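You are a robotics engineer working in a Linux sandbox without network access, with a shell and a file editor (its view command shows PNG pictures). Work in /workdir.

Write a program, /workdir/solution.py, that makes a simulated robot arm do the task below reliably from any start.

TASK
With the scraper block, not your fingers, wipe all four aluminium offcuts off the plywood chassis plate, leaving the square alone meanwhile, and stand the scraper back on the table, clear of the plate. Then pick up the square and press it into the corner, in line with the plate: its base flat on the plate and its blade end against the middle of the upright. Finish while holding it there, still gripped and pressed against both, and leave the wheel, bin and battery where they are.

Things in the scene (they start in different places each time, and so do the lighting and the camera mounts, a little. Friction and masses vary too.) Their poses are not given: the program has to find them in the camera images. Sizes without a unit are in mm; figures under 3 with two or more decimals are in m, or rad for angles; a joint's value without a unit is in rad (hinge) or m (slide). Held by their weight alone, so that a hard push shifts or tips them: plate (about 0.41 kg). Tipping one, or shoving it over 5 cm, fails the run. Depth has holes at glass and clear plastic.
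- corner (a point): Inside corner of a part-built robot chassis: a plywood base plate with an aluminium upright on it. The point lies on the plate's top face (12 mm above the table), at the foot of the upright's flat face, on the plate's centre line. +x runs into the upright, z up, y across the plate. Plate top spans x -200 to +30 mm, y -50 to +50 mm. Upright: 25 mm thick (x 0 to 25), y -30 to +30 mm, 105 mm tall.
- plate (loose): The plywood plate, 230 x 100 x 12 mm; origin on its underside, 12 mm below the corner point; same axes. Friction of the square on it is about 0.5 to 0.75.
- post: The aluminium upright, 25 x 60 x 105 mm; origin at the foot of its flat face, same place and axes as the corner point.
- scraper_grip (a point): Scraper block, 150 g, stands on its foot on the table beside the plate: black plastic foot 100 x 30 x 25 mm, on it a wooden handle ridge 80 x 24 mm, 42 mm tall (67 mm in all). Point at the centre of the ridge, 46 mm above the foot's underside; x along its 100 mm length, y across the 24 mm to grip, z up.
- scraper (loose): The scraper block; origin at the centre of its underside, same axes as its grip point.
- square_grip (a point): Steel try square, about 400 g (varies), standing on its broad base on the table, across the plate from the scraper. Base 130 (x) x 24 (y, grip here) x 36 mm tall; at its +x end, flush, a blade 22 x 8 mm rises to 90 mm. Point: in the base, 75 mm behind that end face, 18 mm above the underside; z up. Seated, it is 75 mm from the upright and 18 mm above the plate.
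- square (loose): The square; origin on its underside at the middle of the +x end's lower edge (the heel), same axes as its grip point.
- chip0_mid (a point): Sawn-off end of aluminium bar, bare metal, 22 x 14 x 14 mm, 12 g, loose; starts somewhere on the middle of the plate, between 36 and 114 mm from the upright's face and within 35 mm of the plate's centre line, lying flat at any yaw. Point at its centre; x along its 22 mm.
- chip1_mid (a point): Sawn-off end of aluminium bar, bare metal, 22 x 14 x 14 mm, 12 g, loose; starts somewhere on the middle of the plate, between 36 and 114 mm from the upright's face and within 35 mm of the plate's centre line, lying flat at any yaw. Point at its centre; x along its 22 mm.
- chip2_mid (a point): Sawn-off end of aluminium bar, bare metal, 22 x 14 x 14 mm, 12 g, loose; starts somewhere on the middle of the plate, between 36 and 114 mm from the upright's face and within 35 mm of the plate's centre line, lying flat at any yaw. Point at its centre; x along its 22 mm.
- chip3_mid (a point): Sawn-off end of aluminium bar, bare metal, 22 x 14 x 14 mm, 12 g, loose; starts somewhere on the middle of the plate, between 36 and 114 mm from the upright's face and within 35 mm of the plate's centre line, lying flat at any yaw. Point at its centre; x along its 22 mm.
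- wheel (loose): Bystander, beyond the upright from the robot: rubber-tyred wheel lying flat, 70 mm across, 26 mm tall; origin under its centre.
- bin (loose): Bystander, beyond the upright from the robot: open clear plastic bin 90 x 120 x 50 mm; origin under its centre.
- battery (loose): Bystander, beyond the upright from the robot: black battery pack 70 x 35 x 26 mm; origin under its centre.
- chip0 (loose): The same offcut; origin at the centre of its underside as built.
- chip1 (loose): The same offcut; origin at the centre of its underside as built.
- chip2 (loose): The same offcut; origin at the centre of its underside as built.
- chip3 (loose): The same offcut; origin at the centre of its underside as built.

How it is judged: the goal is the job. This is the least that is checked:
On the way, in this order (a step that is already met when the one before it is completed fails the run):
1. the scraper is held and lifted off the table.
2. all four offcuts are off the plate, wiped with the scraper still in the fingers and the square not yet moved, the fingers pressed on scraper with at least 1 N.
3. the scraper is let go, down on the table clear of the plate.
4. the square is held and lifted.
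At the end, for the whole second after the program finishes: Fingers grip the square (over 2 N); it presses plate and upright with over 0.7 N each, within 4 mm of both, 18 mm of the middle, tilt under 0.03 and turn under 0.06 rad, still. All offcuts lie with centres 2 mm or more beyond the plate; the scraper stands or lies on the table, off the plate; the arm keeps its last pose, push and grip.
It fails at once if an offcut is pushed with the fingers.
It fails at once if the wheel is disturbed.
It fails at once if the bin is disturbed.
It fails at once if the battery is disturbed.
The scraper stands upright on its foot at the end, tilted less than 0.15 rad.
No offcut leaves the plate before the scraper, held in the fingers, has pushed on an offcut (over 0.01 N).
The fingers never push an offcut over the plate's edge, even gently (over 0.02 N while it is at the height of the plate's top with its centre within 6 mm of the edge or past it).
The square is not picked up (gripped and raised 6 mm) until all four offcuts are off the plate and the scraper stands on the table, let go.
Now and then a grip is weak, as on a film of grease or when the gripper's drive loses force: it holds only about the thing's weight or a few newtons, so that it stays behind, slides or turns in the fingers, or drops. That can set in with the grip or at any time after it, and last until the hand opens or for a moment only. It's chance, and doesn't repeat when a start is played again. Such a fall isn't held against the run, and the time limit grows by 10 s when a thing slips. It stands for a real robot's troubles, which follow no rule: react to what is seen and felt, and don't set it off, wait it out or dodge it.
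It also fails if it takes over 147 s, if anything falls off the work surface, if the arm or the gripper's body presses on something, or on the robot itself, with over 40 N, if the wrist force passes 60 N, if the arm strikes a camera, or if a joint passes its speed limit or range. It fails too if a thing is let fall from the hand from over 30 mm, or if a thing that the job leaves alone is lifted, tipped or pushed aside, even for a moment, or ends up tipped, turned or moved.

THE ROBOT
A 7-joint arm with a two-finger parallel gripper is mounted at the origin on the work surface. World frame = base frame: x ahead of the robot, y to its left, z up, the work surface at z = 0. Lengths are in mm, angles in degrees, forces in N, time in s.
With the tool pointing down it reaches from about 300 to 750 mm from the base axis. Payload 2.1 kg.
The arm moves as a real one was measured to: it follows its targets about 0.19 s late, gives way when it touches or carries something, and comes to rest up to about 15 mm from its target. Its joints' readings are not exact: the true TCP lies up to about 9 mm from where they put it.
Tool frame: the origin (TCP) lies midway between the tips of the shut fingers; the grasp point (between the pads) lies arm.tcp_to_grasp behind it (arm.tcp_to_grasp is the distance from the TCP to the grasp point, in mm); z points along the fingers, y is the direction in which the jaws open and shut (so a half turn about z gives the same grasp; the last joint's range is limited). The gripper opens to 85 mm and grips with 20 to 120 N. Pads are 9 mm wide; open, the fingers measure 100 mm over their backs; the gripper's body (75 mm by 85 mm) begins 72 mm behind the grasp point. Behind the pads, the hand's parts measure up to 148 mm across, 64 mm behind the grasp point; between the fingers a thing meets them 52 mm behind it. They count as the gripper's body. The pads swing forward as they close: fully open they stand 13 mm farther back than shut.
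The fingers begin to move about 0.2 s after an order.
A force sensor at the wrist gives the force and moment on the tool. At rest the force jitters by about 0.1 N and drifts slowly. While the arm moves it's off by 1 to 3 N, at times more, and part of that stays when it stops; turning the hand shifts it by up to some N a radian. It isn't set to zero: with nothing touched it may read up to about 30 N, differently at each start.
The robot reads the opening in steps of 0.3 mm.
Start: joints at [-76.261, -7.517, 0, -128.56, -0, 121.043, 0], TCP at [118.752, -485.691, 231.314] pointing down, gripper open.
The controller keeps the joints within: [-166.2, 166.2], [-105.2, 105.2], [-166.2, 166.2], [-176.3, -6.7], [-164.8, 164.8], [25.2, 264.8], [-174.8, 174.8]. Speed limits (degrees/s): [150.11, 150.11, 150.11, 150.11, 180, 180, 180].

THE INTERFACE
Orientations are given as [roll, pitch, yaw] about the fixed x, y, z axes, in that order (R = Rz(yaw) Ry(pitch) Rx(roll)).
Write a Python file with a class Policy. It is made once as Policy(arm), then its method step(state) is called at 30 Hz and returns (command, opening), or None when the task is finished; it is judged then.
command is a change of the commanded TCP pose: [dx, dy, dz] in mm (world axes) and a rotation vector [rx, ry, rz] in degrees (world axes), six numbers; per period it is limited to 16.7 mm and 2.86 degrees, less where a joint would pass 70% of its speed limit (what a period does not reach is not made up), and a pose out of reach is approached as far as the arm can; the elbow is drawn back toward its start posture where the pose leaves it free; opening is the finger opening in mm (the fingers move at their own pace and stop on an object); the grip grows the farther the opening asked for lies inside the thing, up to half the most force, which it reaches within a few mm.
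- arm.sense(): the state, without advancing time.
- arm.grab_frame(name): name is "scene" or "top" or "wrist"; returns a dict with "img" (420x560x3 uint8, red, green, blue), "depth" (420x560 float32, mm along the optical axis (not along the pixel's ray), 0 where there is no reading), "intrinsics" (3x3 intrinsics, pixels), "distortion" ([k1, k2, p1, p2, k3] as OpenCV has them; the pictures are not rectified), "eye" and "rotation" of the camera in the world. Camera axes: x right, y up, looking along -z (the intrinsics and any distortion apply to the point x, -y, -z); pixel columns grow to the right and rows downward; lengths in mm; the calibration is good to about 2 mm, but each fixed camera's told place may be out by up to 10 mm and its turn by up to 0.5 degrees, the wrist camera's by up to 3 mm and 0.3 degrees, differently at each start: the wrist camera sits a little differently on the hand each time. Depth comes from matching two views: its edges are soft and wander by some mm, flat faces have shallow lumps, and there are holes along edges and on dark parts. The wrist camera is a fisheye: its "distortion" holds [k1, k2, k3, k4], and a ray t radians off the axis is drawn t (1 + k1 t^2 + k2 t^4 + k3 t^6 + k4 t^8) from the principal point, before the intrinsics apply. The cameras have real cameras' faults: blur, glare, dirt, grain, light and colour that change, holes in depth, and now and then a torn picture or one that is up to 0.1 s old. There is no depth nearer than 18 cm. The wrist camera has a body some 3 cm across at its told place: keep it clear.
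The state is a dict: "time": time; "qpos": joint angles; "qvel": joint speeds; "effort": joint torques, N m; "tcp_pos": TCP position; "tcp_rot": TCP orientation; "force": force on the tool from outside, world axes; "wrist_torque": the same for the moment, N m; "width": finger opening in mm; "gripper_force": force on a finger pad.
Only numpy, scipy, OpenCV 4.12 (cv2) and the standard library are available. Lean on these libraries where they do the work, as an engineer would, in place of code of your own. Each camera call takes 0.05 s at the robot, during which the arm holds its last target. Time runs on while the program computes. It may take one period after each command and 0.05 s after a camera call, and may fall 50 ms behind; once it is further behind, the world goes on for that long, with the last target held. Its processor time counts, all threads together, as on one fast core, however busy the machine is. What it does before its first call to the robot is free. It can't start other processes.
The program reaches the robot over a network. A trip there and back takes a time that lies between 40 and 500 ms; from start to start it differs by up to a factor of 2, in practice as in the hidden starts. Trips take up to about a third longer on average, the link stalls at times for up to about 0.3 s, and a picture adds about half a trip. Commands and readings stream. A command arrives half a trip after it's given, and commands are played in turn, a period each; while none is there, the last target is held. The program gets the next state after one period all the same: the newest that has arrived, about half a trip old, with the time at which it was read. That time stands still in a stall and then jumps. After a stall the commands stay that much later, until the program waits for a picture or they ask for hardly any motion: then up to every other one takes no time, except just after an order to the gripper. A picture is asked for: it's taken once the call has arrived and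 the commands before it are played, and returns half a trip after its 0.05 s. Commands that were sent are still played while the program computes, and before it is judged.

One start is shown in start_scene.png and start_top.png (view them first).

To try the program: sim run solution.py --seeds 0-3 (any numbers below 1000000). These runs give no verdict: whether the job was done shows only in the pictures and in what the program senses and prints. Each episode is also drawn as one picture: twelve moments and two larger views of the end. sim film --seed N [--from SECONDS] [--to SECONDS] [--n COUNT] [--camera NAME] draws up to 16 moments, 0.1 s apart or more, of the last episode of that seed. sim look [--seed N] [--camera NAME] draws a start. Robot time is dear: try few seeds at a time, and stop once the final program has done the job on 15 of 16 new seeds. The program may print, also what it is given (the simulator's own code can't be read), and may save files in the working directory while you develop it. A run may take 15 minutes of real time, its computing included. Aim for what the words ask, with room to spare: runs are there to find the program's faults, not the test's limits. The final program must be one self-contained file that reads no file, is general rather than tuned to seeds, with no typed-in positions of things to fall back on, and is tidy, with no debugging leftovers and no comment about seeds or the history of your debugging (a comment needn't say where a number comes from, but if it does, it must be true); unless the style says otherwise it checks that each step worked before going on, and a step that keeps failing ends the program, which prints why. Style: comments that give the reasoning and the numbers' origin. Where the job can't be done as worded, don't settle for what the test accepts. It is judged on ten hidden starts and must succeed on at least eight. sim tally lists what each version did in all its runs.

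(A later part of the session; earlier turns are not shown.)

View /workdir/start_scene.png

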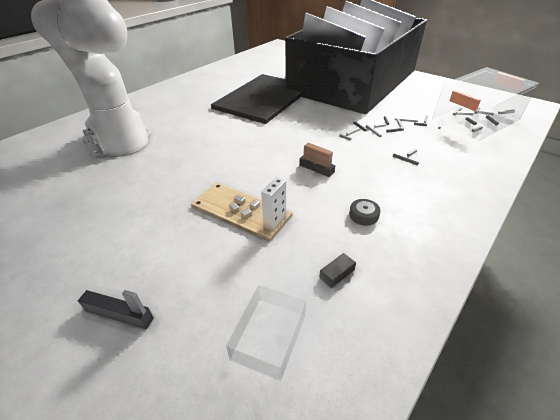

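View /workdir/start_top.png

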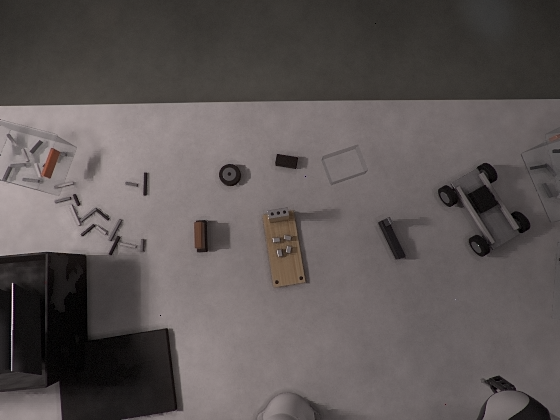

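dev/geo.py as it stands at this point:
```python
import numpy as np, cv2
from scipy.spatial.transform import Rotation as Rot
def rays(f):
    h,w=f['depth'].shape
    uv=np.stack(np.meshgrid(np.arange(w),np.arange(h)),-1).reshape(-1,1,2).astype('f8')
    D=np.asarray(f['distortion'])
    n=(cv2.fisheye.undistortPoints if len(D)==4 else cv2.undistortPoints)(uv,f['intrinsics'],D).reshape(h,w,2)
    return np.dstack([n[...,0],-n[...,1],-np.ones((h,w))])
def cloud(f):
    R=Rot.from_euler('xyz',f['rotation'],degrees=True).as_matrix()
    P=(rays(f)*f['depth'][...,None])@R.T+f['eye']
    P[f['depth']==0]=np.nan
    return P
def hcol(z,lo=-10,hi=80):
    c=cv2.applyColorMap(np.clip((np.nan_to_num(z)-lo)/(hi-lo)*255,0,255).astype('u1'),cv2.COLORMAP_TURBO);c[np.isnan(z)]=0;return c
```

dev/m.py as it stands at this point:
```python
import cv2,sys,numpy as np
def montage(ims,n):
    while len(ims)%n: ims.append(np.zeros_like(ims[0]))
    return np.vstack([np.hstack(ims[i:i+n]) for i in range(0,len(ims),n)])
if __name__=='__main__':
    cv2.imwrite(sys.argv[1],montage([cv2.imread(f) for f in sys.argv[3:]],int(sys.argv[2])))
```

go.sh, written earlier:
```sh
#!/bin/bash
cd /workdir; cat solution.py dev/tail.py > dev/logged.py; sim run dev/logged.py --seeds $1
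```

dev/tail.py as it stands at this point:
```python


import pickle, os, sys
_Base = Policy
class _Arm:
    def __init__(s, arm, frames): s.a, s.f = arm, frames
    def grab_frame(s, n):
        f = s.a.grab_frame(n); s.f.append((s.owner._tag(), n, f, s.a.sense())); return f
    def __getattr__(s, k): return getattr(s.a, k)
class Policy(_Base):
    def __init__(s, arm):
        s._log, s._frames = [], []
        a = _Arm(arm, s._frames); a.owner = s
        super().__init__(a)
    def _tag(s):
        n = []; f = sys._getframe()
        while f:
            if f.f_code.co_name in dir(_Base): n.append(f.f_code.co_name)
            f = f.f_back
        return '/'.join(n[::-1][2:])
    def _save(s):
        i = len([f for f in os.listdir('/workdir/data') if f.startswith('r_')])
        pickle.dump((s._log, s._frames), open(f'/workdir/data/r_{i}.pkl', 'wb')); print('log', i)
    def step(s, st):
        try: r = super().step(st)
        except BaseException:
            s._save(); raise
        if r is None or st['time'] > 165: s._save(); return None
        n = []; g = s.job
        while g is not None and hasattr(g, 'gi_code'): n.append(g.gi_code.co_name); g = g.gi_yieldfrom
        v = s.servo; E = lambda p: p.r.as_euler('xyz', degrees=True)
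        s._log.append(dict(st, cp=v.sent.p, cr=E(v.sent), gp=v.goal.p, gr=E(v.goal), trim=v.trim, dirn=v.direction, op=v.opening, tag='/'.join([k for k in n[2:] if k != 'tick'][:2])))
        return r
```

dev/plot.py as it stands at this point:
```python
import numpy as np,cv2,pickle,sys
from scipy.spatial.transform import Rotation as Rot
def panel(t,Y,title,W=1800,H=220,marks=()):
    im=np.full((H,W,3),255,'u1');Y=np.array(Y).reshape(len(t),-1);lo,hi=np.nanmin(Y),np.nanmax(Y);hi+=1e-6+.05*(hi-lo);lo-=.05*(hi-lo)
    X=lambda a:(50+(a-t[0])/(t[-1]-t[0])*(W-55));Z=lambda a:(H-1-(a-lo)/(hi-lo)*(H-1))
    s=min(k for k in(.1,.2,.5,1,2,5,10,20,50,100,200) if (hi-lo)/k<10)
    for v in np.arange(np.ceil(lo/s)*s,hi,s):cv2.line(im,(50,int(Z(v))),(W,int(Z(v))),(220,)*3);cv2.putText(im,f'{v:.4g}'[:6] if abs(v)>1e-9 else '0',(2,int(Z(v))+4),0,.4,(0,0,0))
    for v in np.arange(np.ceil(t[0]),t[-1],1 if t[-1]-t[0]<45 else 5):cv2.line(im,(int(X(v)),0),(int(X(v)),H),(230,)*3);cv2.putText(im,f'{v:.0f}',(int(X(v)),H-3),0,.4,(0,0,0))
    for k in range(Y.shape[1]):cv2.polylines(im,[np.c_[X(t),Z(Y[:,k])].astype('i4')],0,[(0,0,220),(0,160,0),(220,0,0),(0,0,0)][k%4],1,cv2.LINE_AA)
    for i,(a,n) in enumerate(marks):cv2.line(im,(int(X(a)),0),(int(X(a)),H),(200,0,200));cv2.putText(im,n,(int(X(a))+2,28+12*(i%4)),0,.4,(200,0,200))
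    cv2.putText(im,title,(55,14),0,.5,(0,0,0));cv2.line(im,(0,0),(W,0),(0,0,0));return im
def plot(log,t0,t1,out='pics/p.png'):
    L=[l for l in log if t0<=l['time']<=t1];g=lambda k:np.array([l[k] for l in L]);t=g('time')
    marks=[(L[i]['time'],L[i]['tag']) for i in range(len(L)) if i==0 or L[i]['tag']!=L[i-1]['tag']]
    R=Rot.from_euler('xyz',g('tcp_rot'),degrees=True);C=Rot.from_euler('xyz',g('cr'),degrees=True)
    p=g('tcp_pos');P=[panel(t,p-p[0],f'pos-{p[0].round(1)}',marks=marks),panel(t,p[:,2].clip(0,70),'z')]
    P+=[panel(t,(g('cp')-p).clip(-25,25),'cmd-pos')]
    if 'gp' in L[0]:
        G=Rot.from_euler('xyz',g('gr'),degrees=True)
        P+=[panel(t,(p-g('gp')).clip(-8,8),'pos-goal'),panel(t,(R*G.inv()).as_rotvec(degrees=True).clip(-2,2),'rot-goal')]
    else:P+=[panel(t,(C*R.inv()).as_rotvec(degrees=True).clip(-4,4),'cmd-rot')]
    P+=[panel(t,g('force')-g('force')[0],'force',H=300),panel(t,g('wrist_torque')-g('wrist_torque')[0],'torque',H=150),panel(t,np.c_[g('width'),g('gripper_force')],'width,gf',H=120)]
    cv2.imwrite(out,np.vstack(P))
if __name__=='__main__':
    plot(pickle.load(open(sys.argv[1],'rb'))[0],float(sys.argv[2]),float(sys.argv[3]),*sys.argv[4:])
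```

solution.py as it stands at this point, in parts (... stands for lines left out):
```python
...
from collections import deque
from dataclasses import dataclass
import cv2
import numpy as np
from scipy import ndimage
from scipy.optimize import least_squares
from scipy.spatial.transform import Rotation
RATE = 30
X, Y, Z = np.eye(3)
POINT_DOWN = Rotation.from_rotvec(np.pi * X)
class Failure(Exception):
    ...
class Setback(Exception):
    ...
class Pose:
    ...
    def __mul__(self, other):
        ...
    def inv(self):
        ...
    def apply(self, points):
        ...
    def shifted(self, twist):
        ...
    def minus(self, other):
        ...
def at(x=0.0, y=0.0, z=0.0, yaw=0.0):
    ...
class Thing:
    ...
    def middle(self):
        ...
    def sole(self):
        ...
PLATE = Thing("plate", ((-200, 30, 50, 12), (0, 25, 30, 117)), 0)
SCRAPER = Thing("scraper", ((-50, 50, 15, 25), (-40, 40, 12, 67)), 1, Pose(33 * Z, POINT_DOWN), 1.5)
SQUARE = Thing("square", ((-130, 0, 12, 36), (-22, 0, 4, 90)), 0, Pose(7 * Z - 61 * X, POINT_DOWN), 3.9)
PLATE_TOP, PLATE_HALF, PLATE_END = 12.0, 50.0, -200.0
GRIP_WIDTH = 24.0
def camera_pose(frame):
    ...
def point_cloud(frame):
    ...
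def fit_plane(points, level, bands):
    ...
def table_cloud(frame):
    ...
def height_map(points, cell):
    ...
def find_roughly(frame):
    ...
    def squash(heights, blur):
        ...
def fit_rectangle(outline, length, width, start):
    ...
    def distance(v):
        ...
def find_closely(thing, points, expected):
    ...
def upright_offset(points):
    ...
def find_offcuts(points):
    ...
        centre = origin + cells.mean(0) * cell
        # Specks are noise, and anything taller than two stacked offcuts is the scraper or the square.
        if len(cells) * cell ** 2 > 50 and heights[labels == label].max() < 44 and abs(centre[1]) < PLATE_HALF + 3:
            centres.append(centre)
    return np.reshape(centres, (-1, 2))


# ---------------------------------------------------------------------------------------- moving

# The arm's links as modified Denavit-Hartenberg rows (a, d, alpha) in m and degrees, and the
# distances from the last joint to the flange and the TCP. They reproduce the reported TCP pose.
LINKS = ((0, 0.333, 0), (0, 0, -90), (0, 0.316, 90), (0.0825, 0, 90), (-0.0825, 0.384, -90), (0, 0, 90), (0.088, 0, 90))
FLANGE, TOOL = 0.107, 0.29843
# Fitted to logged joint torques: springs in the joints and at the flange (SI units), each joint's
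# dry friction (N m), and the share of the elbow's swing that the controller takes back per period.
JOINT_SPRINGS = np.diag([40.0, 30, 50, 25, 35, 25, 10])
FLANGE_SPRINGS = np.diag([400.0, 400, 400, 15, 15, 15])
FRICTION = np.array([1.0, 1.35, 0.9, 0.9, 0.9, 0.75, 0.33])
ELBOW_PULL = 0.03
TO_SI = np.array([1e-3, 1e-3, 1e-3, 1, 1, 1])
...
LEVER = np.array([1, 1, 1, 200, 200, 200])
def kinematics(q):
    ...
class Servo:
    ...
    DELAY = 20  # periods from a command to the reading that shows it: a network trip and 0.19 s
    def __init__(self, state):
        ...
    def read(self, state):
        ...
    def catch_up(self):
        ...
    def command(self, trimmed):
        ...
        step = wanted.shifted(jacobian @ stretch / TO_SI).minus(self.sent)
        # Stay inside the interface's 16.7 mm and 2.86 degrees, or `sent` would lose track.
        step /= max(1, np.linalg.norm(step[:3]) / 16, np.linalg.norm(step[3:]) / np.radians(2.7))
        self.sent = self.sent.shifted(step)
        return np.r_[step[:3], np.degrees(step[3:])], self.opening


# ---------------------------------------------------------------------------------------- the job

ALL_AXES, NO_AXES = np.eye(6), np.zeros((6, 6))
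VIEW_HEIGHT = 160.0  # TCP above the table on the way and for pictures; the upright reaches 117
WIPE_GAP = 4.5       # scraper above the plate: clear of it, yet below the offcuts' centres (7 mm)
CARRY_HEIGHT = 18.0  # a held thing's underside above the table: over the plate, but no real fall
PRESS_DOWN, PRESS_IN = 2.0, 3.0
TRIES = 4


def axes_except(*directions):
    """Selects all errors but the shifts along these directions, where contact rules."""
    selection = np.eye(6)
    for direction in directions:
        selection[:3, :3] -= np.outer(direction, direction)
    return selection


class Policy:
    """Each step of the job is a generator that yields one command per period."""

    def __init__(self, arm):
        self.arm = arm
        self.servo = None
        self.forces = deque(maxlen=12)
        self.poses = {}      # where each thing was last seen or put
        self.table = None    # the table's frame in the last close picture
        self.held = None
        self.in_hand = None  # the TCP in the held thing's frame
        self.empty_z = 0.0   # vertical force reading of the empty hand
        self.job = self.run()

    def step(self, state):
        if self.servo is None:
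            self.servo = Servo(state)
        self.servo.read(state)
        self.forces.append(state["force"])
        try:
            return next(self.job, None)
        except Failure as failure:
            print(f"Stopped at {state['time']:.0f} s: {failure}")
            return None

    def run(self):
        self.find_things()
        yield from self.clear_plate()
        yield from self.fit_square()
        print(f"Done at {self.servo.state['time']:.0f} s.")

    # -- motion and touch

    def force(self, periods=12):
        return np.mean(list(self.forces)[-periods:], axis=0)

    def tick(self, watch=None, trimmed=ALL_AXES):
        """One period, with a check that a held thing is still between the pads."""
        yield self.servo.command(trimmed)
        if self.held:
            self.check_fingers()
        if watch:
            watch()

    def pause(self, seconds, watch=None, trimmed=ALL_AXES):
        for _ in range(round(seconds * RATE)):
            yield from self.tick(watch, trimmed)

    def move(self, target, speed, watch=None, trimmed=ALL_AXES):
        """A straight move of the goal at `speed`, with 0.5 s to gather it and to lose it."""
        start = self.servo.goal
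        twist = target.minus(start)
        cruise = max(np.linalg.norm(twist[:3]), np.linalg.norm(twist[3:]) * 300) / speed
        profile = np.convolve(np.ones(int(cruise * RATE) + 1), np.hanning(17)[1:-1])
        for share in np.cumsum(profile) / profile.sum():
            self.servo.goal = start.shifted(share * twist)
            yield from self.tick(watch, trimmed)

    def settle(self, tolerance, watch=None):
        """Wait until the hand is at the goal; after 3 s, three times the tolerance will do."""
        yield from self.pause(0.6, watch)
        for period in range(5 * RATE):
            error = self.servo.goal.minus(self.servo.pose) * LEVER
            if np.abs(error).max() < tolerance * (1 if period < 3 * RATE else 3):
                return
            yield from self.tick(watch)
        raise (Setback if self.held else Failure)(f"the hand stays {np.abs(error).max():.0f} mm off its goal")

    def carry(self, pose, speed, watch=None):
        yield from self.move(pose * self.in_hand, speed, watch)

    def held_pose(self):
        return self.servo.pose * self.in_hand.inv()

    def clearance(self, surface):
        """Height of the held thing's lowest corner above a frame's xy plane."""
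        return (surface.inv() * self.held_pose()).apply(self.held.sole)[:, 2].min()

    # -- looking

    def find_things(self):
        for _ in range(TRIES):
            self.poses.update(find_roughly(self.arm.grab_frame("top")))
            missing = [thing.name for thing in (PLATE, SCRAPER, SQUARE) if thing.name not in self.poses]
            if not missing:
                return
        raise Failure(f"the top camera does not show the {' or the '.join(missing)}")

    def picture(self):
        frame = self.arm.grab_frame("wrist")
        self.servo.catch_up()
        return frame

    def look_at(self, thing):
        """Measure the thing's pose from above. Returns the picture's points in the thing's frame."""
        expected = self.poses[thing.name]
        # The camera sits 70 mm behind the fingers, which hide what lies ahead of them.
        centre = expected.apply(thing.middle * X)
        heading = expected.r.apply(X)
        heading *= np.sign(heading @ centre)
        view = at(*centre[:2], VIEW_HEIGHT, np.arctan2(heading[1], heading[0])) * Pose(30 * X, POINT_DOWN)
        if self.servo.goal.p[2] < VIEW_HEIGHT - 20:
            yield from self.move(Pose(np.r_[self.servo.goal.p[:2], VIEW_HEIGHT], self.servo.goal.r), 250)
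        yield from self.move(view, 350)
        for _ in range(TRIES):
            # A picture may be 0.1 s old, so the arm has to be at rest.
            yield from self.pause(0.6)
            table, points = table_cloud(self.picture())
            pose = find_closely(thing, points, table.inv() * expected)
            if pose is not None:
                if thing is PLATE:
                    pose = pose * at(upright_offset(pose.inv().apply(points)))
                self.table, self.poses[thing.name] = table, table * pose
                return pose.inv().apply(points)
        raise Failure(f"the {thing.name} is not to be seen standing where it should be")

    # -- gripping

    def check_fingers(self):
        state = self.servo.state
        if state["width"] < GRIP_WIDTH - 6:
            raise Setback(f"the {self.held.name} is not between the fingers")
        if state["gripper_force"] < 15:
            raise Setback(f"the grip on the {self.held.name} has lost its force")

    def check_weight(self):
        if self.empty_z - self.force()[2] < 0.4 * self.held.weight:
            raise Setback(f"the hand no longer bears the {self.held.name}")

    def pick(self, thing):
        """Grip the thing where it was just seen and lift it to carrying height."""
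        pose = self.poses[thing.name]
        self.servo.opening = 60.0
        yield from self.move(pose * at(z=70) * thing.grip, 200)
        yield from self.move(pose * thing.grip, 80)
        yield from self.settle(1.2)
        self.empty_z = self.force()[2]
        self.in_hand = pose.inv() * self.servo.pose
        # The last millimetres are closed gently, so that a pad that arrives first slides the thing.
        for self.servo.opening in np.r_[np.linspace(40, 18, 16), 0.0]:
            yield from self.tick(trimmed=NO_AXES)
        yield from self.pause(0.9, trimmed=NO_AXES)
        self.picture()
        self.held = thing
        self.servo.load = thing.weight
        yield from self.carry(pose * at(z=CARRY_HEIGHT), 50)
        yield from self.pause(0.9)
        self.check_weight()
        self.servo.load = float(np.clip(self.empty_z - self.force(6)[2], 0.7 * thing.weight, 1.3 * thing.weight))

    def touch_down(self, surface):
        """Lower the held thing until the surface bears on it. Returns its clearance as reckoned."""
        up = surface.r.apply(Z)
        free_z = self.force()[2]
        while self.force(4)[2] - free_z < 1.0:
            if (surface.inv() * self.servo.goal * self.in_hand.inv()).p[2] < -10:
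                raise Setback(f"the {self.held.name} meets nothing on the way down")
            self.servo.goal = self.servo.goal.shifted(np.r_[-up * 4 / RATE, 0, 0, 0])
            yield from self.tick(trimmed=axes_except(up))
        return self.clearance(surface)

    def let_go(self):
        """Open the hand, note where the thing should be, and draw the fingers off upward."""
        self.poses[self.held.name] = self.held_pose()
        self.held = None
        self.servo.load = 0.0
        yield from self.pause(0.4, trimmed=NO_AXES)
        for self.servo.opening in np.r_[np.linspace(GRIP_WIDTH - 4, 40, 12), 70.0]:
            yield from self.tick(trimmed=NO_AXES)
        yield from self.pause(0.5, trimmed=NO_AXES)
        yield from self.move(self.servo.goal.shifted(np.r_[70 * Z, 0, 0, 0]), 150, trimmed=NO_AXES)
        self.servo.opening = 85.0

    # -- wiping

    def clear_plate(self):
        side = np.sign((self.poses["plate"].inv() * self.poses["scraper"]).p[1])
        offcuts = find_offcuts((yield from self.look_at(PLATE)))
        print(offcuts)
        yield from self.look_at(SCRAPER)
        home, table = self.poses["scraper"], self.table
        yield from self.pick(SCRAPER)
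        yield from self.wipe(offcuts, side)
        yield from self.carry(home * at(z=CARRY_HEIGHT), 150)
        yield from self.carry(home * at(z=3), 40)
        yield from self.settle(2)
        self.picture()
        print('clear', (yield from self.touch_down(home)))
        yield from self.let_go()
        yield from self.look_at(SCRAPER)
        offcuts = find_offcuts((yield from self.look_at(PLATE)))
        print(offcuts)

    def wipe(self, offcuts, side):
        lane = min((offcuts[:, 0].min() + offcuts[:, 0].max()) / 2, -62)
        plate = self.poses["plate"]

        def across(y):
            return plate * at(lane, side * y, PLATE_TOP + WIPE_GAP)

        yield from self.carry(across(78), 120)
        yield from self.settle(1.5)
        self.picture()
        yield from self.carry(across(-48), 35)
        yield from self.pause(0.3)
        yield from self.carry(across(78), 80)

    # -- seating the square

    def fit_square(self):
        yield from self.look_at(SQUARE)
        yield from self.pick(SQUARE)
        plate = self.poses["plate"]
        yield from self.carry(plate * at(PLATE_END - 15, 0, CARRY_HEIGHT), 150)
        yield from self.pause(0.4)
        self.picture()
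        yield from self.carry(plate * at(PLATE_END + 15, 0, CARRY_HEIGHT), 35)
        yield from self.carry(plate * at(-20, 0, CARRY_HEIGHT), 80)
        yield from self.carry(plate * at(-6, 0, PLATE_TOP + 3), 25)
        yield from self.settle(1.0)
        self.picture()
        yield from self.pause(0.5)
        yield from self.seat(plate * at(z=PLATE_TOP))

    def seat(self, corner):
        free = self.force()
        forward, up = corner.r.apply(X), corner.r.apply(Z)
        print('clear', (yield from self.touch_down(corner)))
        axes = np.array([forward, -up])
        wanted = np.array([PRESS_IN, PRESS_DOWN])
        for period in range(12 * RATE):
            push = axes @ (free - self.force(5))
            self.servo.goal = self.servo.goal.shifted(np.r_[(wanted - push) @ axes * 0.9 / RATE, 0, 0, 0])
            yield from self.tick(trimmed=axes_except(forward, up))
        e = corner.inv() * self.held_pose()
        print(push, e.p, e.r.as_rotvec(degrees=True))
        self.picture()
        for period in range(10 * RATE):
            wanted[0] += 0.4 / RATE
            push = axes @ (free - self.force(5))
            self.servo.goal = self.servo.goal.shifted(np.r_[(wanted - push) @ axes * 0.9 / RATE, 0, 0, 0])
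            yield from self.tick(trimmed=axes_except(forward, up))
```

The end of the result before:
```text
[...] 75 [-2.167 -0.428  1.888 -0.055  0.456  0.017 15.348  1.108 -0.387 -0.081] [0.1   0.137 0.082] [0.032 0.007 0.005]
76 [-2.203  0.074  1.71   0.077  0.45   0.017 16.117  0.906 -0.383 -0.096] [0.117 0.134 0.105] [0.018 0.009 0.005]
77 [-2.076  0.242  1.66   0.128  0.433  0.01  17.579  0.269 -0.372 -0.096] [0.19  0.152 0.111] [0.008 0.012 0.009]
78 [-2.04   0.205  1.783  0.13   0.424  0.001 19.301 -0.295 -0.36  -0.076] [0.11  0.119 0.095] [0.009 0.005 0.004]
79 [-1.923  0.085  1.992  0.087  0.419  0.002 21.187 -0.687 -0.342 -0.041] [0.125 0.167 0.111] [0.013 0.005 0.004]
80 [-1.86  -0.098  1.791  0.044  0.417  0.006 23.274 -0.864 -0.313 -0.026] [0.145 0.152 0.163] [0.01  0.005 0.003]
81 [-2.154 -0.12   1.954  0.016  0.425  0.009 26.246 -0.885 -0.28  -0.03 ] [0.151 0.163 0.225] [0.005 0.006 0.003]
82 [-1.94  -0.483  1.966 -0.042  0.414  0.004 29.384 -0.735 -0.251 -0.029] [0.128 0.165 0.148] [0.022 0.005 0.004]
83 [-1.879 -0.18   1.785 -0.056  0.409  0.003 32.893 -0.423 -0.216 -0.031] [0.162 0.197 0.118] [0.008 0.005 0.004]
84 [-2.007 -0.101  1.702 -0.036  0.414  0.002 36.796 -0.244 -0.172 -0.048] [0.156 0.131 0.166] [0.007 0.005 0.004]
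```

```bash
cd /workdir; python3 - <<'E'
import pickle,sys;sys.path.insert(0,'dev')
from solution import *
from geo import hcol,cloud
from m import montage
np.set_printoptions(precision=2,suppress=True,linewidth=170)
log,fr=pickle.load(open('data/r_0.pkl','rb'))
ims=[]
for tag,n,f,st in fr[1:]:
    T,P=table_cloud(f);p=st['tcp_pos'];nn=T.r.apply(Z)
    print(tag,round(st['time'],1),p,'table z under tcp',round(T.p[2]-nn[:2]@p[:2]/nn[2],2),np.degrees(nn[:2]))
    ims.append(f['img'][...,::-1])
ims.append(hcol(cloud(fr[1][2])[...,2],0,40));ims.append(hcol(cloud(fr[7][2])[...,2],0,40));ims.append(hcol(cloud(fr[11][2])[...,2],0,40))
cv2.imwrite('pics/m.png',montage(ims,4))
E
```

View /workdir/pics/m.png

```text
run/clear_plate/look_at/picture 5.0 [610.59 -12.24 155.74] table z under tcp 7.32 [-0.39  1.19]
run/clear_plate/look_at/picture 8.0 [568.27 298.68 158.54] table z under tcp 7.59 [-1.03  0.85]
run/clear_plate/pick/picture 13.3 [547.27 280.26  42.43] table z under tcp 7.23 [-0.95  0.64]
run/clear_plate/wipe/picture 19.4 [608.23  62.31  55.17] table z under tcp 7.53 [-0.47  0.93]
run/clear_plate/picture 30.5 [545.32 277.52  42.76] table z under tcp 7.22 [-0.96  0.65]
run/clear_plate/look_at/picture 36.6 [572.37 289.42 158.72] table z under tcp 8.11 [-0.96  0.8 ]
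run/clear_plate/look_at/picture 39.4 [594.86 -18.51 159.18] table z under tcp 7.79 [-0.35  1.07]
run/fit_square/look_at/picture 42.3 [ 492.39 -326.23  159.5 ] table z under tcp 7.78 [-0.04  1.1 ]
run/fit_square/pick/picture 47.6 [ 465.73 -339.15   16.03] table z under tcp 6.78 [-0.18  1.  ]
run/fit_square/picture 53.8 [386.19  60.22  30.77] table z under tcp 5.33 [-0.43  0.66]
run/fit_square/picture 60.2 [583.98 -11.76  28.75] table z under tcp 7.02 [-0.44  0.97]
run/fit_square/seat/picture 75.1 [598.77 -16.17  28.39] table z under tcp 7.18 [-0.42  0.98]
```

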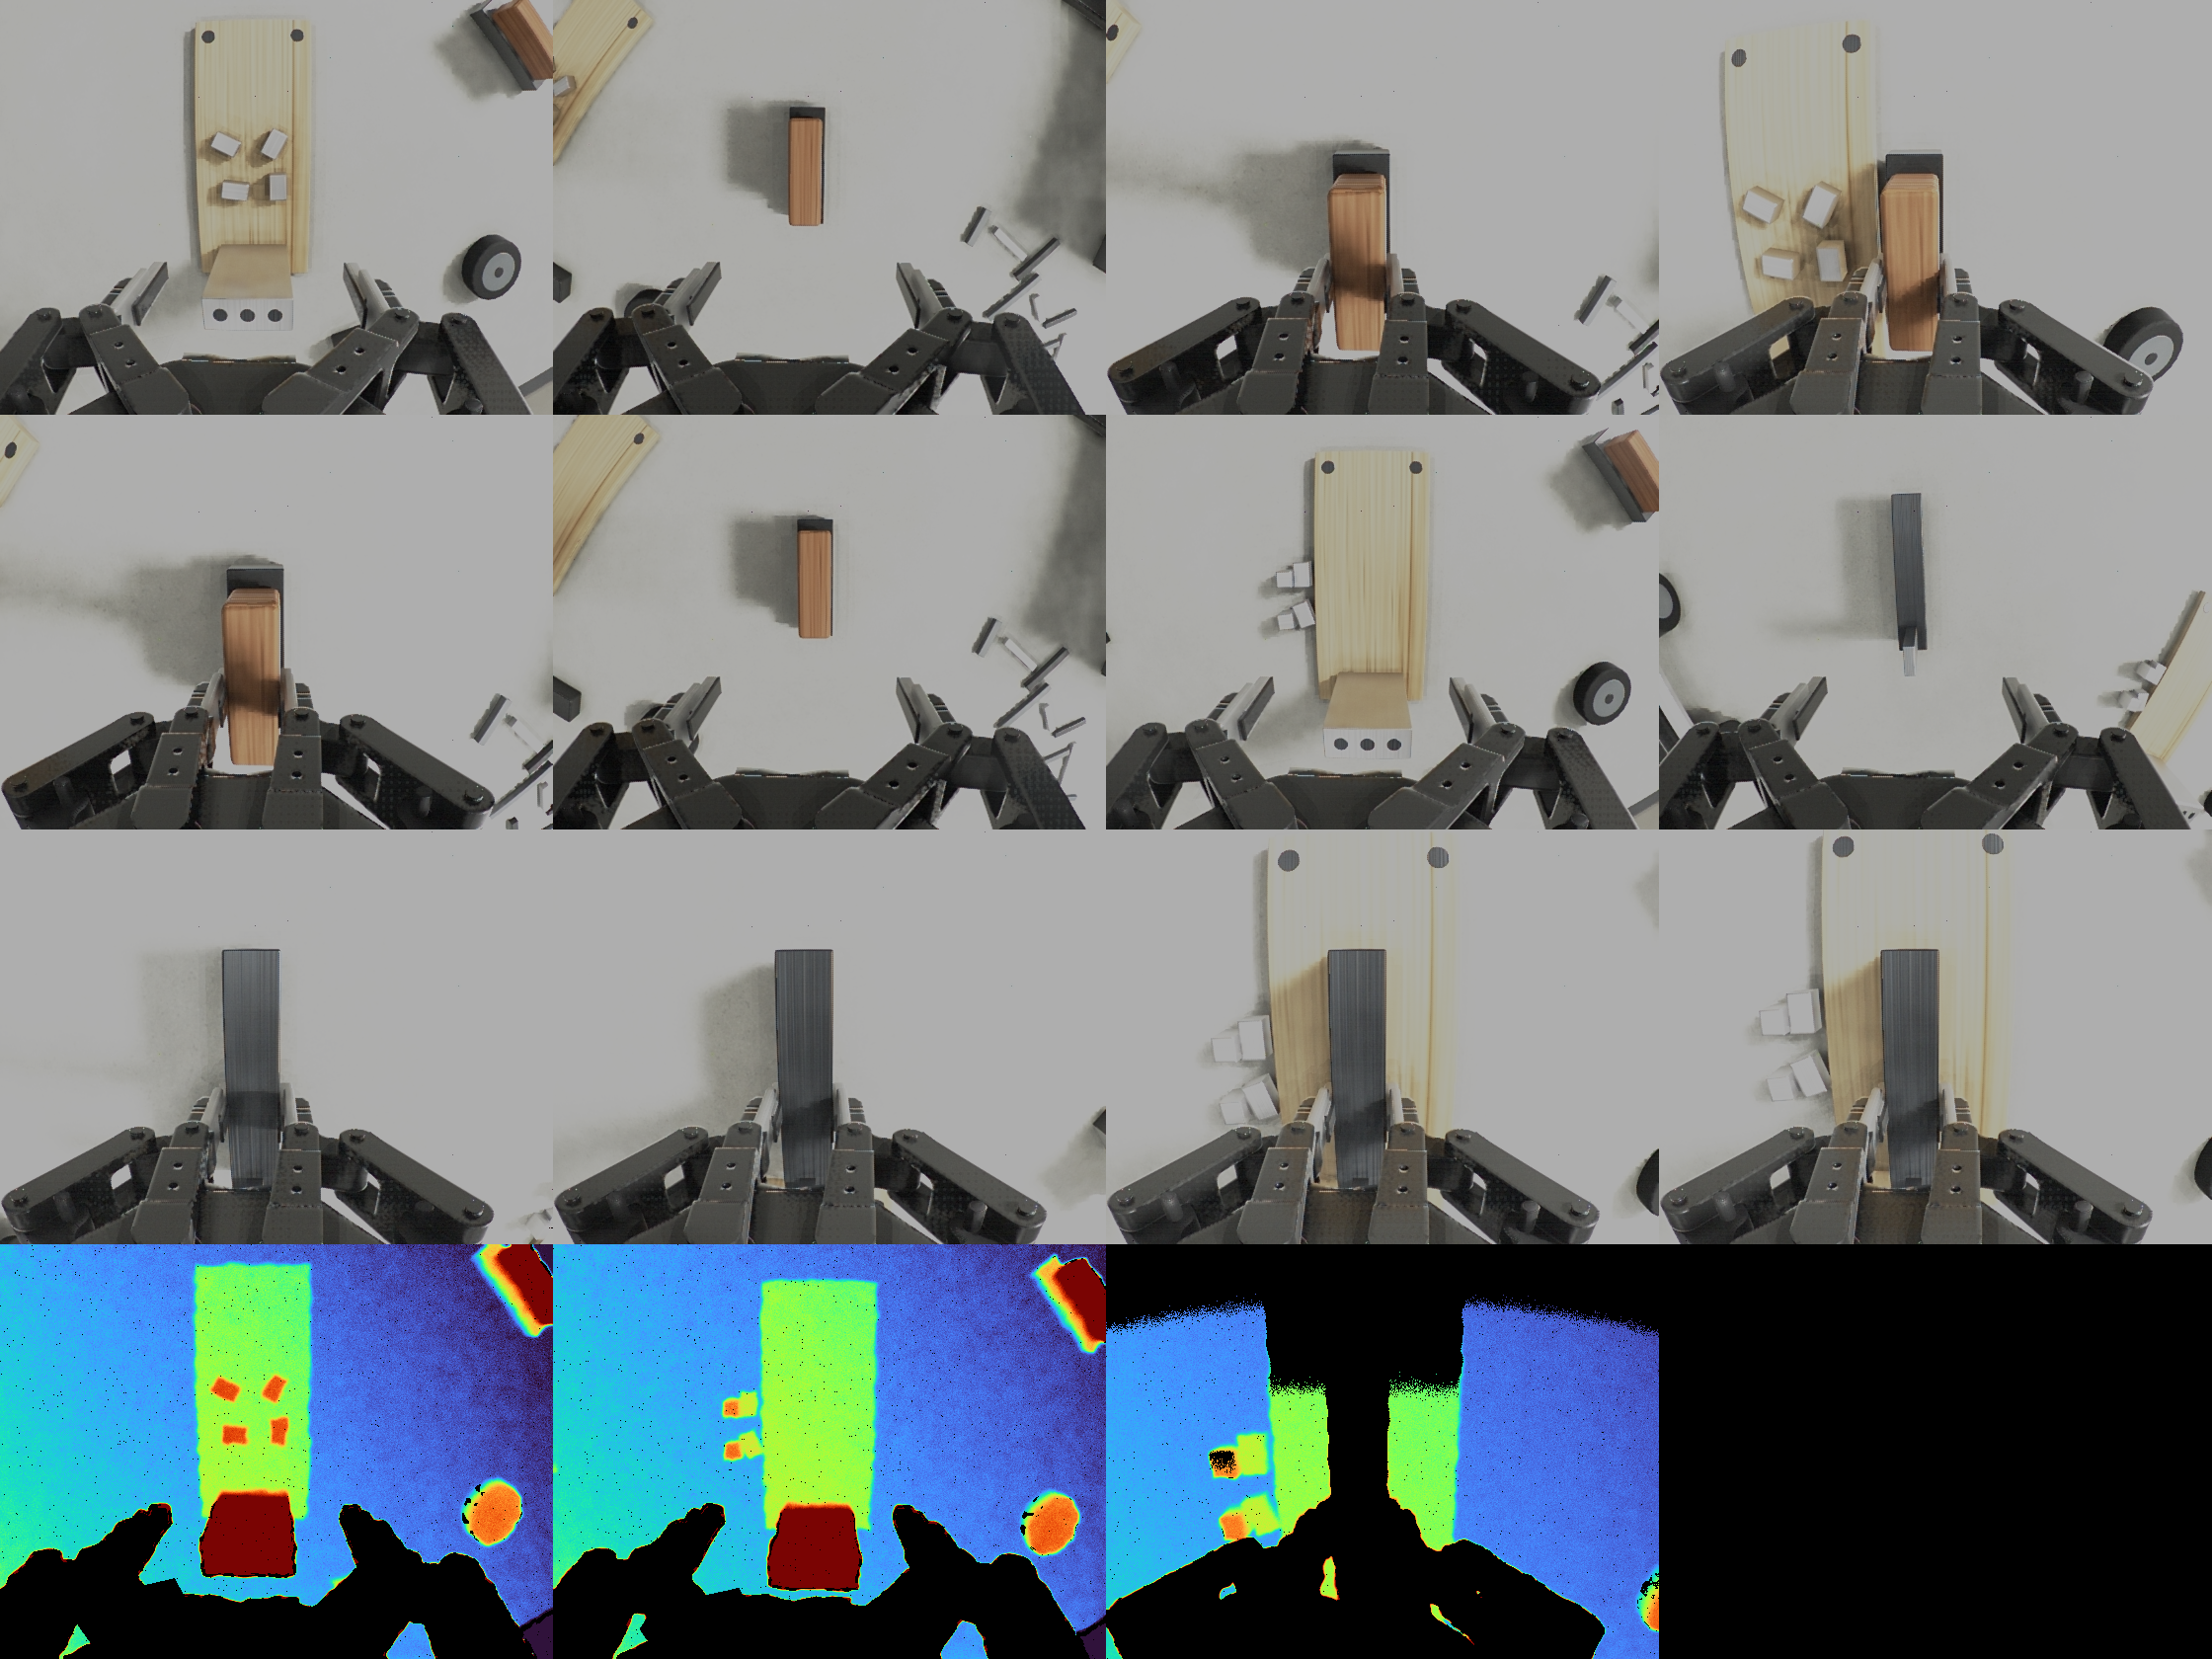

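```bash
cd /workdir; python3 - <<'E'
s=open('solution.py').read()
s=s.replace('''# ---------------------------------------------------------------------------------------- moving
''','''def corner_pixels(frame, thing, pose):
    """Where the wrist camera shows the two rear corners of the thing's top face."""
    x0, _, half, top = thing.boxes[thing.face]
    local = (camera_pose(frame).inv() * pose).apply([[x0, -half, top], [x0, half, top]]) * [1, -1, -1]
    rays = (local[:, :2] / local[:, 2:])[:, None]
    return cv2.fisheye.distortPoints(rays, frame["intrinsics"], np.asarray(frame["distortion"], float))[:, 0]


def corner_drift(before, after, corners):
    """How many pixels the corners have moved between two pictures.

    A held thing is too near for depth, but it keeps its place in the wrist camera's picture unless
    it slips. Edge strength is compared, as the background and the light change.
    """
    zoom, size, search = 4, 25, 8

    def edges(image, centre, side):
        patch = cv2.getRectSubPix(image, (side, side), tuple(map(float, centre))).astype(np.float32)
        patch = cv2.resize(patch, None, fx=zoom, fy=zoom, interpolation=cv2.INTER_CUBIC)
        return ndimage.gaussian_gradient_magnitude(patch, zoom * 0.8, axes=(0, 1)).sum(2)

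    drifts = []
    for corner in corners:
        scores = cv2.matchTemplate(edges(after, corner, size + 2 * search), edges(before, corner, size), cv2.TM_CCOEFF_NORMED)
        _, score, _, place = cv2.minMaxLoc(scores)
        drifts.append(np.linalg.norm(np.array(place) / zoom - search) if score > 0.4 else search)
    return max(drifts)


# ---------------------------------------------------------------------------------------- moving
''')
s=s[:s.index('# ---------------------------------------------------------------------------------------- the job')]
s+='''# ---------------------------------------------------------------------------------------- the job

ALL_AXES, NO_AXES = np.eye(6), np.zeros((6, 6))
TRIES = 4
VIEW_HEIGHT = 160.0  # TCP above the table on the way and for pictures; the upright reaches 117
CARRY_HEIGHT = 20.0  # a held thing's underside above the table: 8 mm over the plate
# The scraper must not touch the plate, which slides at about 1 N, and has 14 mm tall offcuts to
# meet. Its height is good to about 3 mm.
WIPE_GAP = 6.0
# The scraper's centre across the plate: it starts with its 30 mm foot 15 mm short of one edge and
# ends with its face 12 mm past the other, which puts an offcut's centre 19 mm or more beyond it.
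WIPE_FROM, WIPE_TO = 80.0, -47.0
CREEP = 30.0         # mm/s where the plate could be struck: the arm stops about 0.9 s after a touch
# Forward push, force on the plate and force on the upright (N). The plate holds on the table with
# a friction of only about 0.2 (measured), so the push stays well below 0.2 x (4 N + 6 N).
PRESS = np.array([1.0, 6.0, 2.6])
PRESS_TOLERANCE = np.array([1.0, 2.0, 0.8])
BLADE_HEIGHT = 0.09  # m


class Policy:
    """Each step of the job is a generator that yields one command per period."""

    def __init__(self, arm):
        self.arm = arm
        self.servo = None
        self.wrenches = deque(maxlen=RATE)
        self.poses = {}        # where each thing was last seen or put
        self.table = None      # the table's frame in the last look from above
        self.held = None
        self.in_hand = None    # the TCP in the held thing's frame
        self.grip_view = None  # picture of the fresh grip, and the held thing's corners in it
        self.empty_z = 0.0     # vertical force reading of the empty hand
        self.job = self.run()

    def step(self, state):
        if self.servo is None:
            self.servo = Servo(state)
        self.servo.read(state)
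        self.wrenches.append(np.r_[state["force"], state["wrist_torque"]])
        try:
            return next(self.job, None)
        except Failure as failure:
            self.say(f"stopped: {failure}")
            return None

    def run(self):
        self.find_things()
        yield from self.clear_plate()
        yield from self.fit_square()

    def say(self, text):
        print(f"{self.servo.state['time']:5.1f} s  {text}")

    # -- moving and feeling

    def wrench(self, periods):
        """Force (N) and moment (N m) at the wrist; the median ignores single knocks."""
        return np.median(list(self.wrenches)[-periods:], axis=0)

    def tick(self, watch=None, trimmed=ALL_AXES):
        """One period; `watch` raises a Setback if it feels something wrong."""
        yield self.servo.command(trimmed)
        if watch:
            watch()

    def pause(self, seconds, watch=None, trimmed=ALL_AXES):
        for _ in range(round(seconds * RATE)):
            yield from self.tick(watch, trimmed)

    def glide(self, velocity, watch=None, trimmed=NO_AXES):
        """One period of moving the goal at this velocity."""
        self.servo.goal = self.servo.goal.shifted(np.r_[velocity / RATE, 0, 0, 0])
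        yield from self.tick(watch, trimmed)

    def move(self, target, speed, watch=None, trimmed=ALL_AXES):
        """A straight move of the goal at `speed`, with 0.5 s to gather it and to lose it."""
        start = self.servo.goal
        twist = target.minus(start)
        cruise = max(np.linalg.norm(twist[:3]), np.linalg.norm(twist[3:]) * 300) / speed
        profile = np.convolve(np.ones(int(cruise * RATE) + 1), np.hanning(17)[1:-1])
        for share in np.cumsum(profile) / profile.sum():
            self.servo.goal = start.shifted(share * twist)
            yield from self.tick(watch, trimmed)

    def settle(self, tolerance, watch=None):
        """Wait until the hand has been at the goal for 0.3 s, lowering the demand after 2 s."""
        yield from self.pause(0.5, watch)
        steady = 0
        for period in range(5 * RATE):
            error = np.abs(self.servo.goal.minus(self.servo.pose) * LEVER).max()
            steady = steady + 1 if error < tolerance * max(1, period / RATE - 1) else 0
            if steady > 0.3 * RATE:
                return
            yield from self.tick(watch)
        raise Setback(f"the hand stays {error:.0f} mm off its goal")

    # -- looking

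    def find_things(self):
        for _ in range(TRIES):
            self.poses.update(find_roughly(self.arm.grab_frame("top")))
            missing = [thing.name for thing in (PLATE, SCRAPER, SQUARE) if thing.name not in self.poses]
            if not missing:
                return
        raise Failure(f"the top camera does not show the {' or the '.join(missing)}")

    def picture(self):
        frame = self.arm.grab_frame("wrist")
        self.servo.catch_up()
        return frame

    def look_at(self, thing):
        """Measure the thing's pose from above. Returns the picture's points in the thing's frame."""
        expected = self.poses[thing.name]
        centre = expected.apply(thing.middle * X)
        heading = expected.r.apply(X)
        heading *= np.sign(heading @ centre)
        # The camera sits 70 mm behind the fingers, which hide what lies ahead of them.
        view = at(*centre[:2], VIEW_HEIGHT, np.arctan2(heading[1], heading[0])) * Pose(30 * X, POINT_DOWN)
        yield from self.move(view, 350)
        for _ in range(TRIES):
            # A picture may be 0.1 s old, so the arm has to be at rest.
            yield from self.pause(0.6)
            table, points = table_cloud(self.picture())
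            pose = find_closely(thing, points, table.inv() * expected)
            if pose is not None:
                if thing is PLATE:
                    pose = pose * at(upright_offset(pose.inv().apply(points)))
                self.table, self.poses[thing.name] = table, table * pose
                return pose.inv().apply(points)
        raise Failure(f"the {thing.name} is not to be seen the right way up where it should be")

    # -- holding

    def carry(self, pose, speed, watch):
        yield from self.move(pose * self.in_hand, speed, watch)

    def held_pose(self):
        return self.servo.pose * self.in_hand.inv()

    def fingers_empty(self):
        return self.servo.state["width"] < GRIP_WIDTH - 6

    def support(self, periods):
        """The part of the held thing's weight that something other than the hand bears (N)."""
        return self.wrench(periods)[2] - self.empty_z + self.servo.load

    def check_fingers(self):
        if self.fingers_empty():
            raise Setback(f"the {self.held.name} is not between the fingers")
        # A full grip reads about 60 N.
        if self.servo.state["gripper_force"] < 15:
            raise Setback(f"the grip on the {self.held.name} has lost its force")

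    def check_hanging(self):
        """The scraper's 1.5 N is lost in the noise of a move, so this notices only the square."""
        self.check_fingers()
        if self.support(12) > 2.5:
            raise Setback(f"the {self.held.name} has slid down or run onto something")

    def bump_watch(self):
        """A check for slow moves without turning: nothing heavier than offcuts is being pushed.

        The moment is far steadier than the force. At 0.3 m below the sensor, four offcuts make under
        0.1 N m and the sliding plate about 0.25 N m or more.
        """
        rest = self.wrench(6)

        def watch():
            self.check_hanging()
            if np.linalg.norm((self.wrench(7) - rest)[3:5]) > 0.18:
                raise Setback(f"the {self.held.name} drags or has run into something")
        return watch

    def check_by_eye(self):
        """1.3 pixels are a slide of 2 to 3 mm. A second picture rules out a torn first one."""
        before, corners = self.grip_view
        for _ in range(2):
            if corner_drift(before, self.picture()["img"], corners) < 1.3:
                return
        raise Setback(f"the {self.held.name} has shifted in the fingers")

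    def pick(self, thing, back=0.0):
        """Grip the thing where it was just seen and lift it, level and drawn `back` by so much."""
        pose = self.poses[thing.name]
        self.servo.opening = 60.0
        yield from self.move(pose * at(z=70) * thing.grip, 200)
        yield from self.move(pose * at(z=8) * thing.grip, 90)
        yield from self.move(pose * thing.grip, 30)
        yield from self.settle(1.5)
        self.empty_z = self.wrench(15)[2]
        # The last millimetres are closed gently, so that a pad that arrives first slides the thing.
        for self.servo.opening in np.r_[np.linspace(40, 18, 16), 0.0]:
            yield from self.tick(trimmed=NO_AXES)
        yield from self.pause(0.5, trimmed=NO_AXES)
        frame = self.picture()
        yield from self.tick(trimmed=NO_AXES)
        # The pads centre and align the thing; its place along them and its pitch are as they came.
        offset = pose.inv() * self.servo.pose
        pitch = (offset.r * POINT_DOWN.inv()).as_rotvec() * Y
        self.in_hand = Pose(offset.p * [1, 0, 1], Rotation.from_rotvec(pitch) * POINT_DOWN)
        self.held = thing
        self.grip_view = frame["img"], corner_pixels(frame, thing, self.held_pose())
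        self.check_fingers()

        self.servo.load = thing.weight
        flat = self.table.inv() * pose
        lifted = self.table * at(*flat.p[:2], CARRY_HEIGHT, flat.r.as_euler("xyz")[2]) * at(-back)
        yield from self.carry(lifted, 50, self.check_fingers)
        yield from self.pause(1.0, self.check_fingers)
        weight = self.empty_z - self.wrench(8)[2]
        if weight < 0.4 * thing.weight:
            raise Setback(f"the {thing.name} stayed behind")
        self.servo.load = min(weight, 1.4 * thing.weight)

    def put_down(self):
        """Lower the held thing until something bears it, let go, and rise to viewing height."""
        if self.held and not self.fingers_empty():
            # 20 mm is the most it is ever carried at, so after 28 mm it is down whatever the force says.
            for _ in range(round(28 / 9 * RATE)):
                if self.support(5) > 0.8 * self.servo.load:
                    break
                yield from self.glide(-9 * Z)
            # The commands still on their way press it down; take that back before opening.
            yield from self.move(self.servo.pose, 30, trimmed=NO_AXES)
        if self.held:
            self.poses[self.held.name] = self.held_pose()
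        self.held, self.servo.load = None, 0.0
        for self.servo.opening in np.r_[np.linspace(GRIP_WIDTH - 4, 40, 12), 65.0]:
            yield from self.tick(trimmed=NO_AXES)
        yield from self.pause(0.6, trimmed=NO_AXES)
        yield from self.move(Pose(np.r_[self.servo.goal.p[:2], VIEW_HEIGHT], self.servo.goal.r), 180)
        self.servo.opening = 85.0

    def back_up(self, setback):
        """Return to where the hand was when the trouble was felt; it has gone on since."""
        self.say(f"{setback}; putting it down to start afresh")
        yield from self.move(self.servo.pose, 150)

    # -- wiping

    def clear_plate(self):
        """Wipe until a look from above shows the plate bare and the scraper standing at home."""
        offcuts = find_offcuts((yield from self.look_at(PLATE)))
        if len(offcuts) == 0:
            raise Failure("no offcuts are to be seen on the plate")
        self.say(f"{len(offcuts)} offcuts on the plate")
        yield from self.look_at(SCRAPER)
        home = self.poses["scraper"]
        side = np.sign((self.poses["plate"].inv() * home).p[1])
        for _ in range(TRIES):
            try:
                yield from self.pick(SCRAPER)
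                if len(offcuts):
                    yield from self.wipe(offcuts, side)
                yield from self.carry(home * at(z=CARRY_HEIGHT - 4), 130, self.check_hanging)
                yield from self.pause(0.6, self.check_hanging)
            except Setback as setback:
                yield from self.back_up(setback)
                yield from self.leave_plate(side)
            yield from self.put_down()
            offcuts = find_offcuts((yield from self.look_at(PLATE)))
            yield from self.look_at(SCRAPER)
            if len(offcuts) == 0 and np.linalg.norm(self.poses["scraper"].p - home.p) < 40:
                self.say("the plate is bare and the scraper stands in its place")
                return
        raise Failure(f"the wiping keeps failing; {len(offcuts)} offcuts are left on the plate")

    def wipe(self, offcuts, side):
        """One stroke across the plate, away from the scraper's side, and back over the clean part."""
        # The 100 mm foot is centred on the offcuts but stays 10 mm clear of the upright. Any that lie
        # more than 80 mm behind the foremost are left for another stroke.
        along = offcuts[offcuts[:, 0] > offcuts[:, 0].max() - 80, 0]
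        lane = min((along.min() + along.max()) / 2, -60)
        start, end = (self.poses["plate"] * at(lane, side * y, PLATE_TOP + WIPE_GAP) for y in (WIPE_FROM, WIPE_TO))
        yield from self.carry(start, 120, self.check_hanging)
        yield from self.settle(1.5, self.check_hanging)
        self.check_by_eye()
        watch = self.bump_watch()
        yield from self.carry(end, CREEP, watch)
        yield from self.pause(0.2, watch)
        yield from self.carry(start, 2 * CREEP, watch)

    def leave_plate(self, side):
        """Let go of on or at the plate's edge the scraper would topple, so take it off the way it came."""
        if self.held and not self.fingers_empty():
            plate = self.poses["plate"]
            x, y, _ = (plate.inv() * self.held_pose()).p
            if side * y < WIPE_FROM + 10:
                yield from self.carry(plate * at(x, side * (WIPE_FROM + 10), PLATE_TOP + WIPE_GAP), 60, None)
                yield from self.pause(0.8)

    # -- seating the square

    def fit_square(self):
        for _ in range(TRIES):
            yield from self.look_at(SQUARE)
            try:
                yield from self.bring_square()
                yield from self.seat_square()
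                return
            except Setback as setback:
                yield from self.back_up(setback)
                yield from self.put_down()
                yield from self.look_at(PLATE)
        raise Failure("the square cannot be seated")

    def bring_square(self):
        """Pick the square up and hover it just short of the corner.

        It comes in over the plate's near end, because the offcuts now lie along the side.
        """
        plate = self.poses["plate"]
        x, y, _ = (plate.inv() * self.poses["square"]).p
        over_plate = abs(y) < PLATE_HALF and x > PLATE_END + 10
        yield from self.pick(SQUARE, back=8.0 if over_plate else 0.0)
        entry = min(x - 8, -20) if over_plate else PLATE_END - 15
        yield from self.carry(plate * at(entry, 0, CARRY_HEIGHT), 140, self.check_hanging)
        yield from self.settle(2.5, self.check_hanging)
        self.check_by_eye()
        if not over_plate:
            yield from self.carry(plate * at(PLATE_END + 10, 0, CARRY_HEIGHT), CREEP, self.bump_watch())
        yield from self.carry(plate * at(-20, 0, CARRY_HEIGHT), 70, self.check_hanging)
        yield from self.carry(plate * at(-8, 0, PLATE_TOP + 3.5), 20, self.check_hanging)
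        yield from self.settle(1.0, self.check_hanging)
        self.check_by_eye()

    def contact_forces(self, corner, free, periods):
        """Forward push, force on the plate, least force on the upright, and sideways push (N).

        The square grips the plate better than the plate grips the table, so a forward push may all go
        into friction and says nothing about the upright. The moment about the heel does: friction has
        no lever there and the plate can only lift the tail, so whatever holds the nose up is the
        upright, acting on at most the blade's height.
        """
        force, moment = np.reshape(self.wrench(periods) - free, (2, 3))
        # The sensor's moment is taken about the last joint (measured by dragging the heel).
        sensor = self.servo.pose.apply(-1000 * TOOL * Z)
        moment = moment + np.cross((sensor - self.held_pose().p) / 1000, force)
        force, moment = corner.r.inv().apply([force, moment])
        # Pitching the hand swings its own weight, 2.7 N m a radian (measured).
        moment[1] += 2.7 * (corner.r.inv() * self.held_pose().r).as_rotvec()[1]
        return np.array([-force[0], force[2], -moment[1] / BLADE_HEIGHT, -force[1]])

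    def seat_square(self):
        """Touch the upright, then the plate, then press on both.

        In the other order the square would drag the plate along and never reach the upright.
        """
        corner = self.poses["plate"] * at(z=PLATE_TOP)
        forward, left, up = corner.r.apply(np.eye(3))
        yield from self.pause(0.8, self.check_hanging, NO_AXES)
        free = self.wrench(24)
        free[3:] += 2.7 * (corner.r.inv() * self.held_pose().r).as_rotvec()[1] * left

        def place():
            pose = corner.inv() * self.held_pose()
            return pose.p, pose.r.as_rotvec()

        def watch():
            self.check_fingers()
            (x, _, z), _ = place()
            if x > 15 or z < -3.5:
                raise Setback("the square gives way in the fingers or the plate under it")

        # Sliding the plate takes 0.8 N or more, which is at least 0.17 N m at the sensor.
        touch = self.wrench(24)
        while (self.wrench(4) - touch)[3:] @ left < 0.09:
            yield from self.glide(3.5 * forward, watch, ALL_AXES)
        print('touch',place())
        if place()[0][0] < -5:
            raise Setback("the square is stopped short of the upright")
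        # Still edging forward, so that the upright is not lost on the way down.
        while self.contact_forces(corner, free, 4)[1] < 1.2:
            yield from self.glide(0.5 * forward - 4 * up, watch)
        print('down',place())

        wanted, steady = np.r_[PRESS, 0.0], 0
        for _ in range(20 * RATE):
            forces = self.contact_forces(corner, free, 10)
            self.dbg=forces
            good = np.all(np.abs(forces[:3] - PRESS) < PRESS_TOLERANCE * (1.25 if steady else 0.7))
            steady = steady + 1 if good else 0
            if steady > 1.5 * RATE:
                break
            if not steady:
                push, down, nose, sideways = wanted - forces
                shift = (0.9 * push * forward + 0.5 * sideways * left - 0.7 * down * up) / RATE
                turn = np.clip(0.0014 * nose, -0.007, 0.007) * left / RATE
                heel = (self.servo.goal * self.in_hand.inv()).shifted(np.r_[shift, turn])
                self.servo.goal = heel * self.in_hand
            yield from self.tick(watch, NO_AXES)
        else:
            raise Setback("the press does not settle")
        self.check_by_eye()
        (x, y, z), turn = place()
        if z > 3 or np.abs(turn).max() > 0.02:
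            raise Setback("the square does not sit flat")
        self.say(f"done: {forces[1]:.1f} N on the plate, {forces[2]:.1f} N or more on the upright; {forces} {x:.1f} {y:.1f} {z:.1f} {np.degrees(turn)}")
        yield from self.pause(2,None,NO_AXES)
        print(self.contact_forces(corner, free, 30))
'''
open('solution.py','w').write(s)
t=open('dev/tail.py').read().replace("trim=v.trim,","trim=v.trim, dbg=getattr(s,'dbg',np.zeros(4)),")
open('dev/tail.py','w').write(t)
p=open('dev/plot.py').read().replace("    cv2.imwrite(out","    if 'dbg' in L[0] and g('dbg').any():P[1]=panel(t,g('dbg').clip(-4,9),'push,N,U,side',H=300)\n    cv2.imwrite(out")
open('dev/plot.py','w').write(p)
E
python3 - <<'E'
import pickle,time
from solution import *
log,fr=pickle.load(open('data/r_0.pkl','rb'))
for ref,others,th in((3,(4,5),SCRAPER),(9,(10,11,12),SQUARE)):
    f,st=fr[ref][2:];pose=Pose(st['tcp_pos'],Rotation.from_euler('xyz',st['tcp_rot'],degrees=True))*th.grip.inv()
    c=corner_pixels(f,th,pose);t=time.time();print(c,[corner_drift(f['img'],fr[k][2]['img'],c) for k in others],time.time()-t)
E
dev/go.sh 3-3
```

```text
[[220.34131383 196.60834571]
 [282.00586795 196.52052723]] [np.float64(10.151970252123476), np.float64(0.0)] 0.03995060920715332
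[[220.38728196 121.47011157]
 [281.87401525 120.70222825]] [np.float64(0.5), np.float64(1.0307764064044151), np.float64(0.7905694150420949)] 0.05477619171142578
seed 3: stopped at 157.01 s: out of time (157.01 s, 0.74 s of it while the program computed)
  peaks (forces smoothed over 0.04 s; joint_speed as a share of its limit): {'wrist_N': 7.81, 'joint_speed': 0.44}
  printed:
      3.9 s  4 offcuts on the plate
     38.5 s  the plate is bare and the scraper stands in its place
     55.2 s  the square has shifted in the fingers; putting it down to start afresh
    touch (array([-2.42958745, -0.48924696,  3.20670536]), array([0.00014468, 0.00165834, 0.00024185]))
    down (array([-1.92032189, -0.06884748,  0.57366849]), array([0.0006254 , 0.00695129, 0.0011111 ]))
    102.7 s  the square does not sit flat; putting it down to start afresh
    117.7 s  the square stayed behind; putting it down to start afresh
    touch (array([-0.50979912, -0.91663862,  3.21699545]), array([-0.00061626,  0.00163014, -0.00119166]))
    down (array([-0.40610876, -0.68058888, -0.16984998]), array([ 8.52988027e-05,  8.08054209e-03, -8.10092996e-04]))
seed 3 drawn, picture: /workdir/pics/film_5_3.png
1 run
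```

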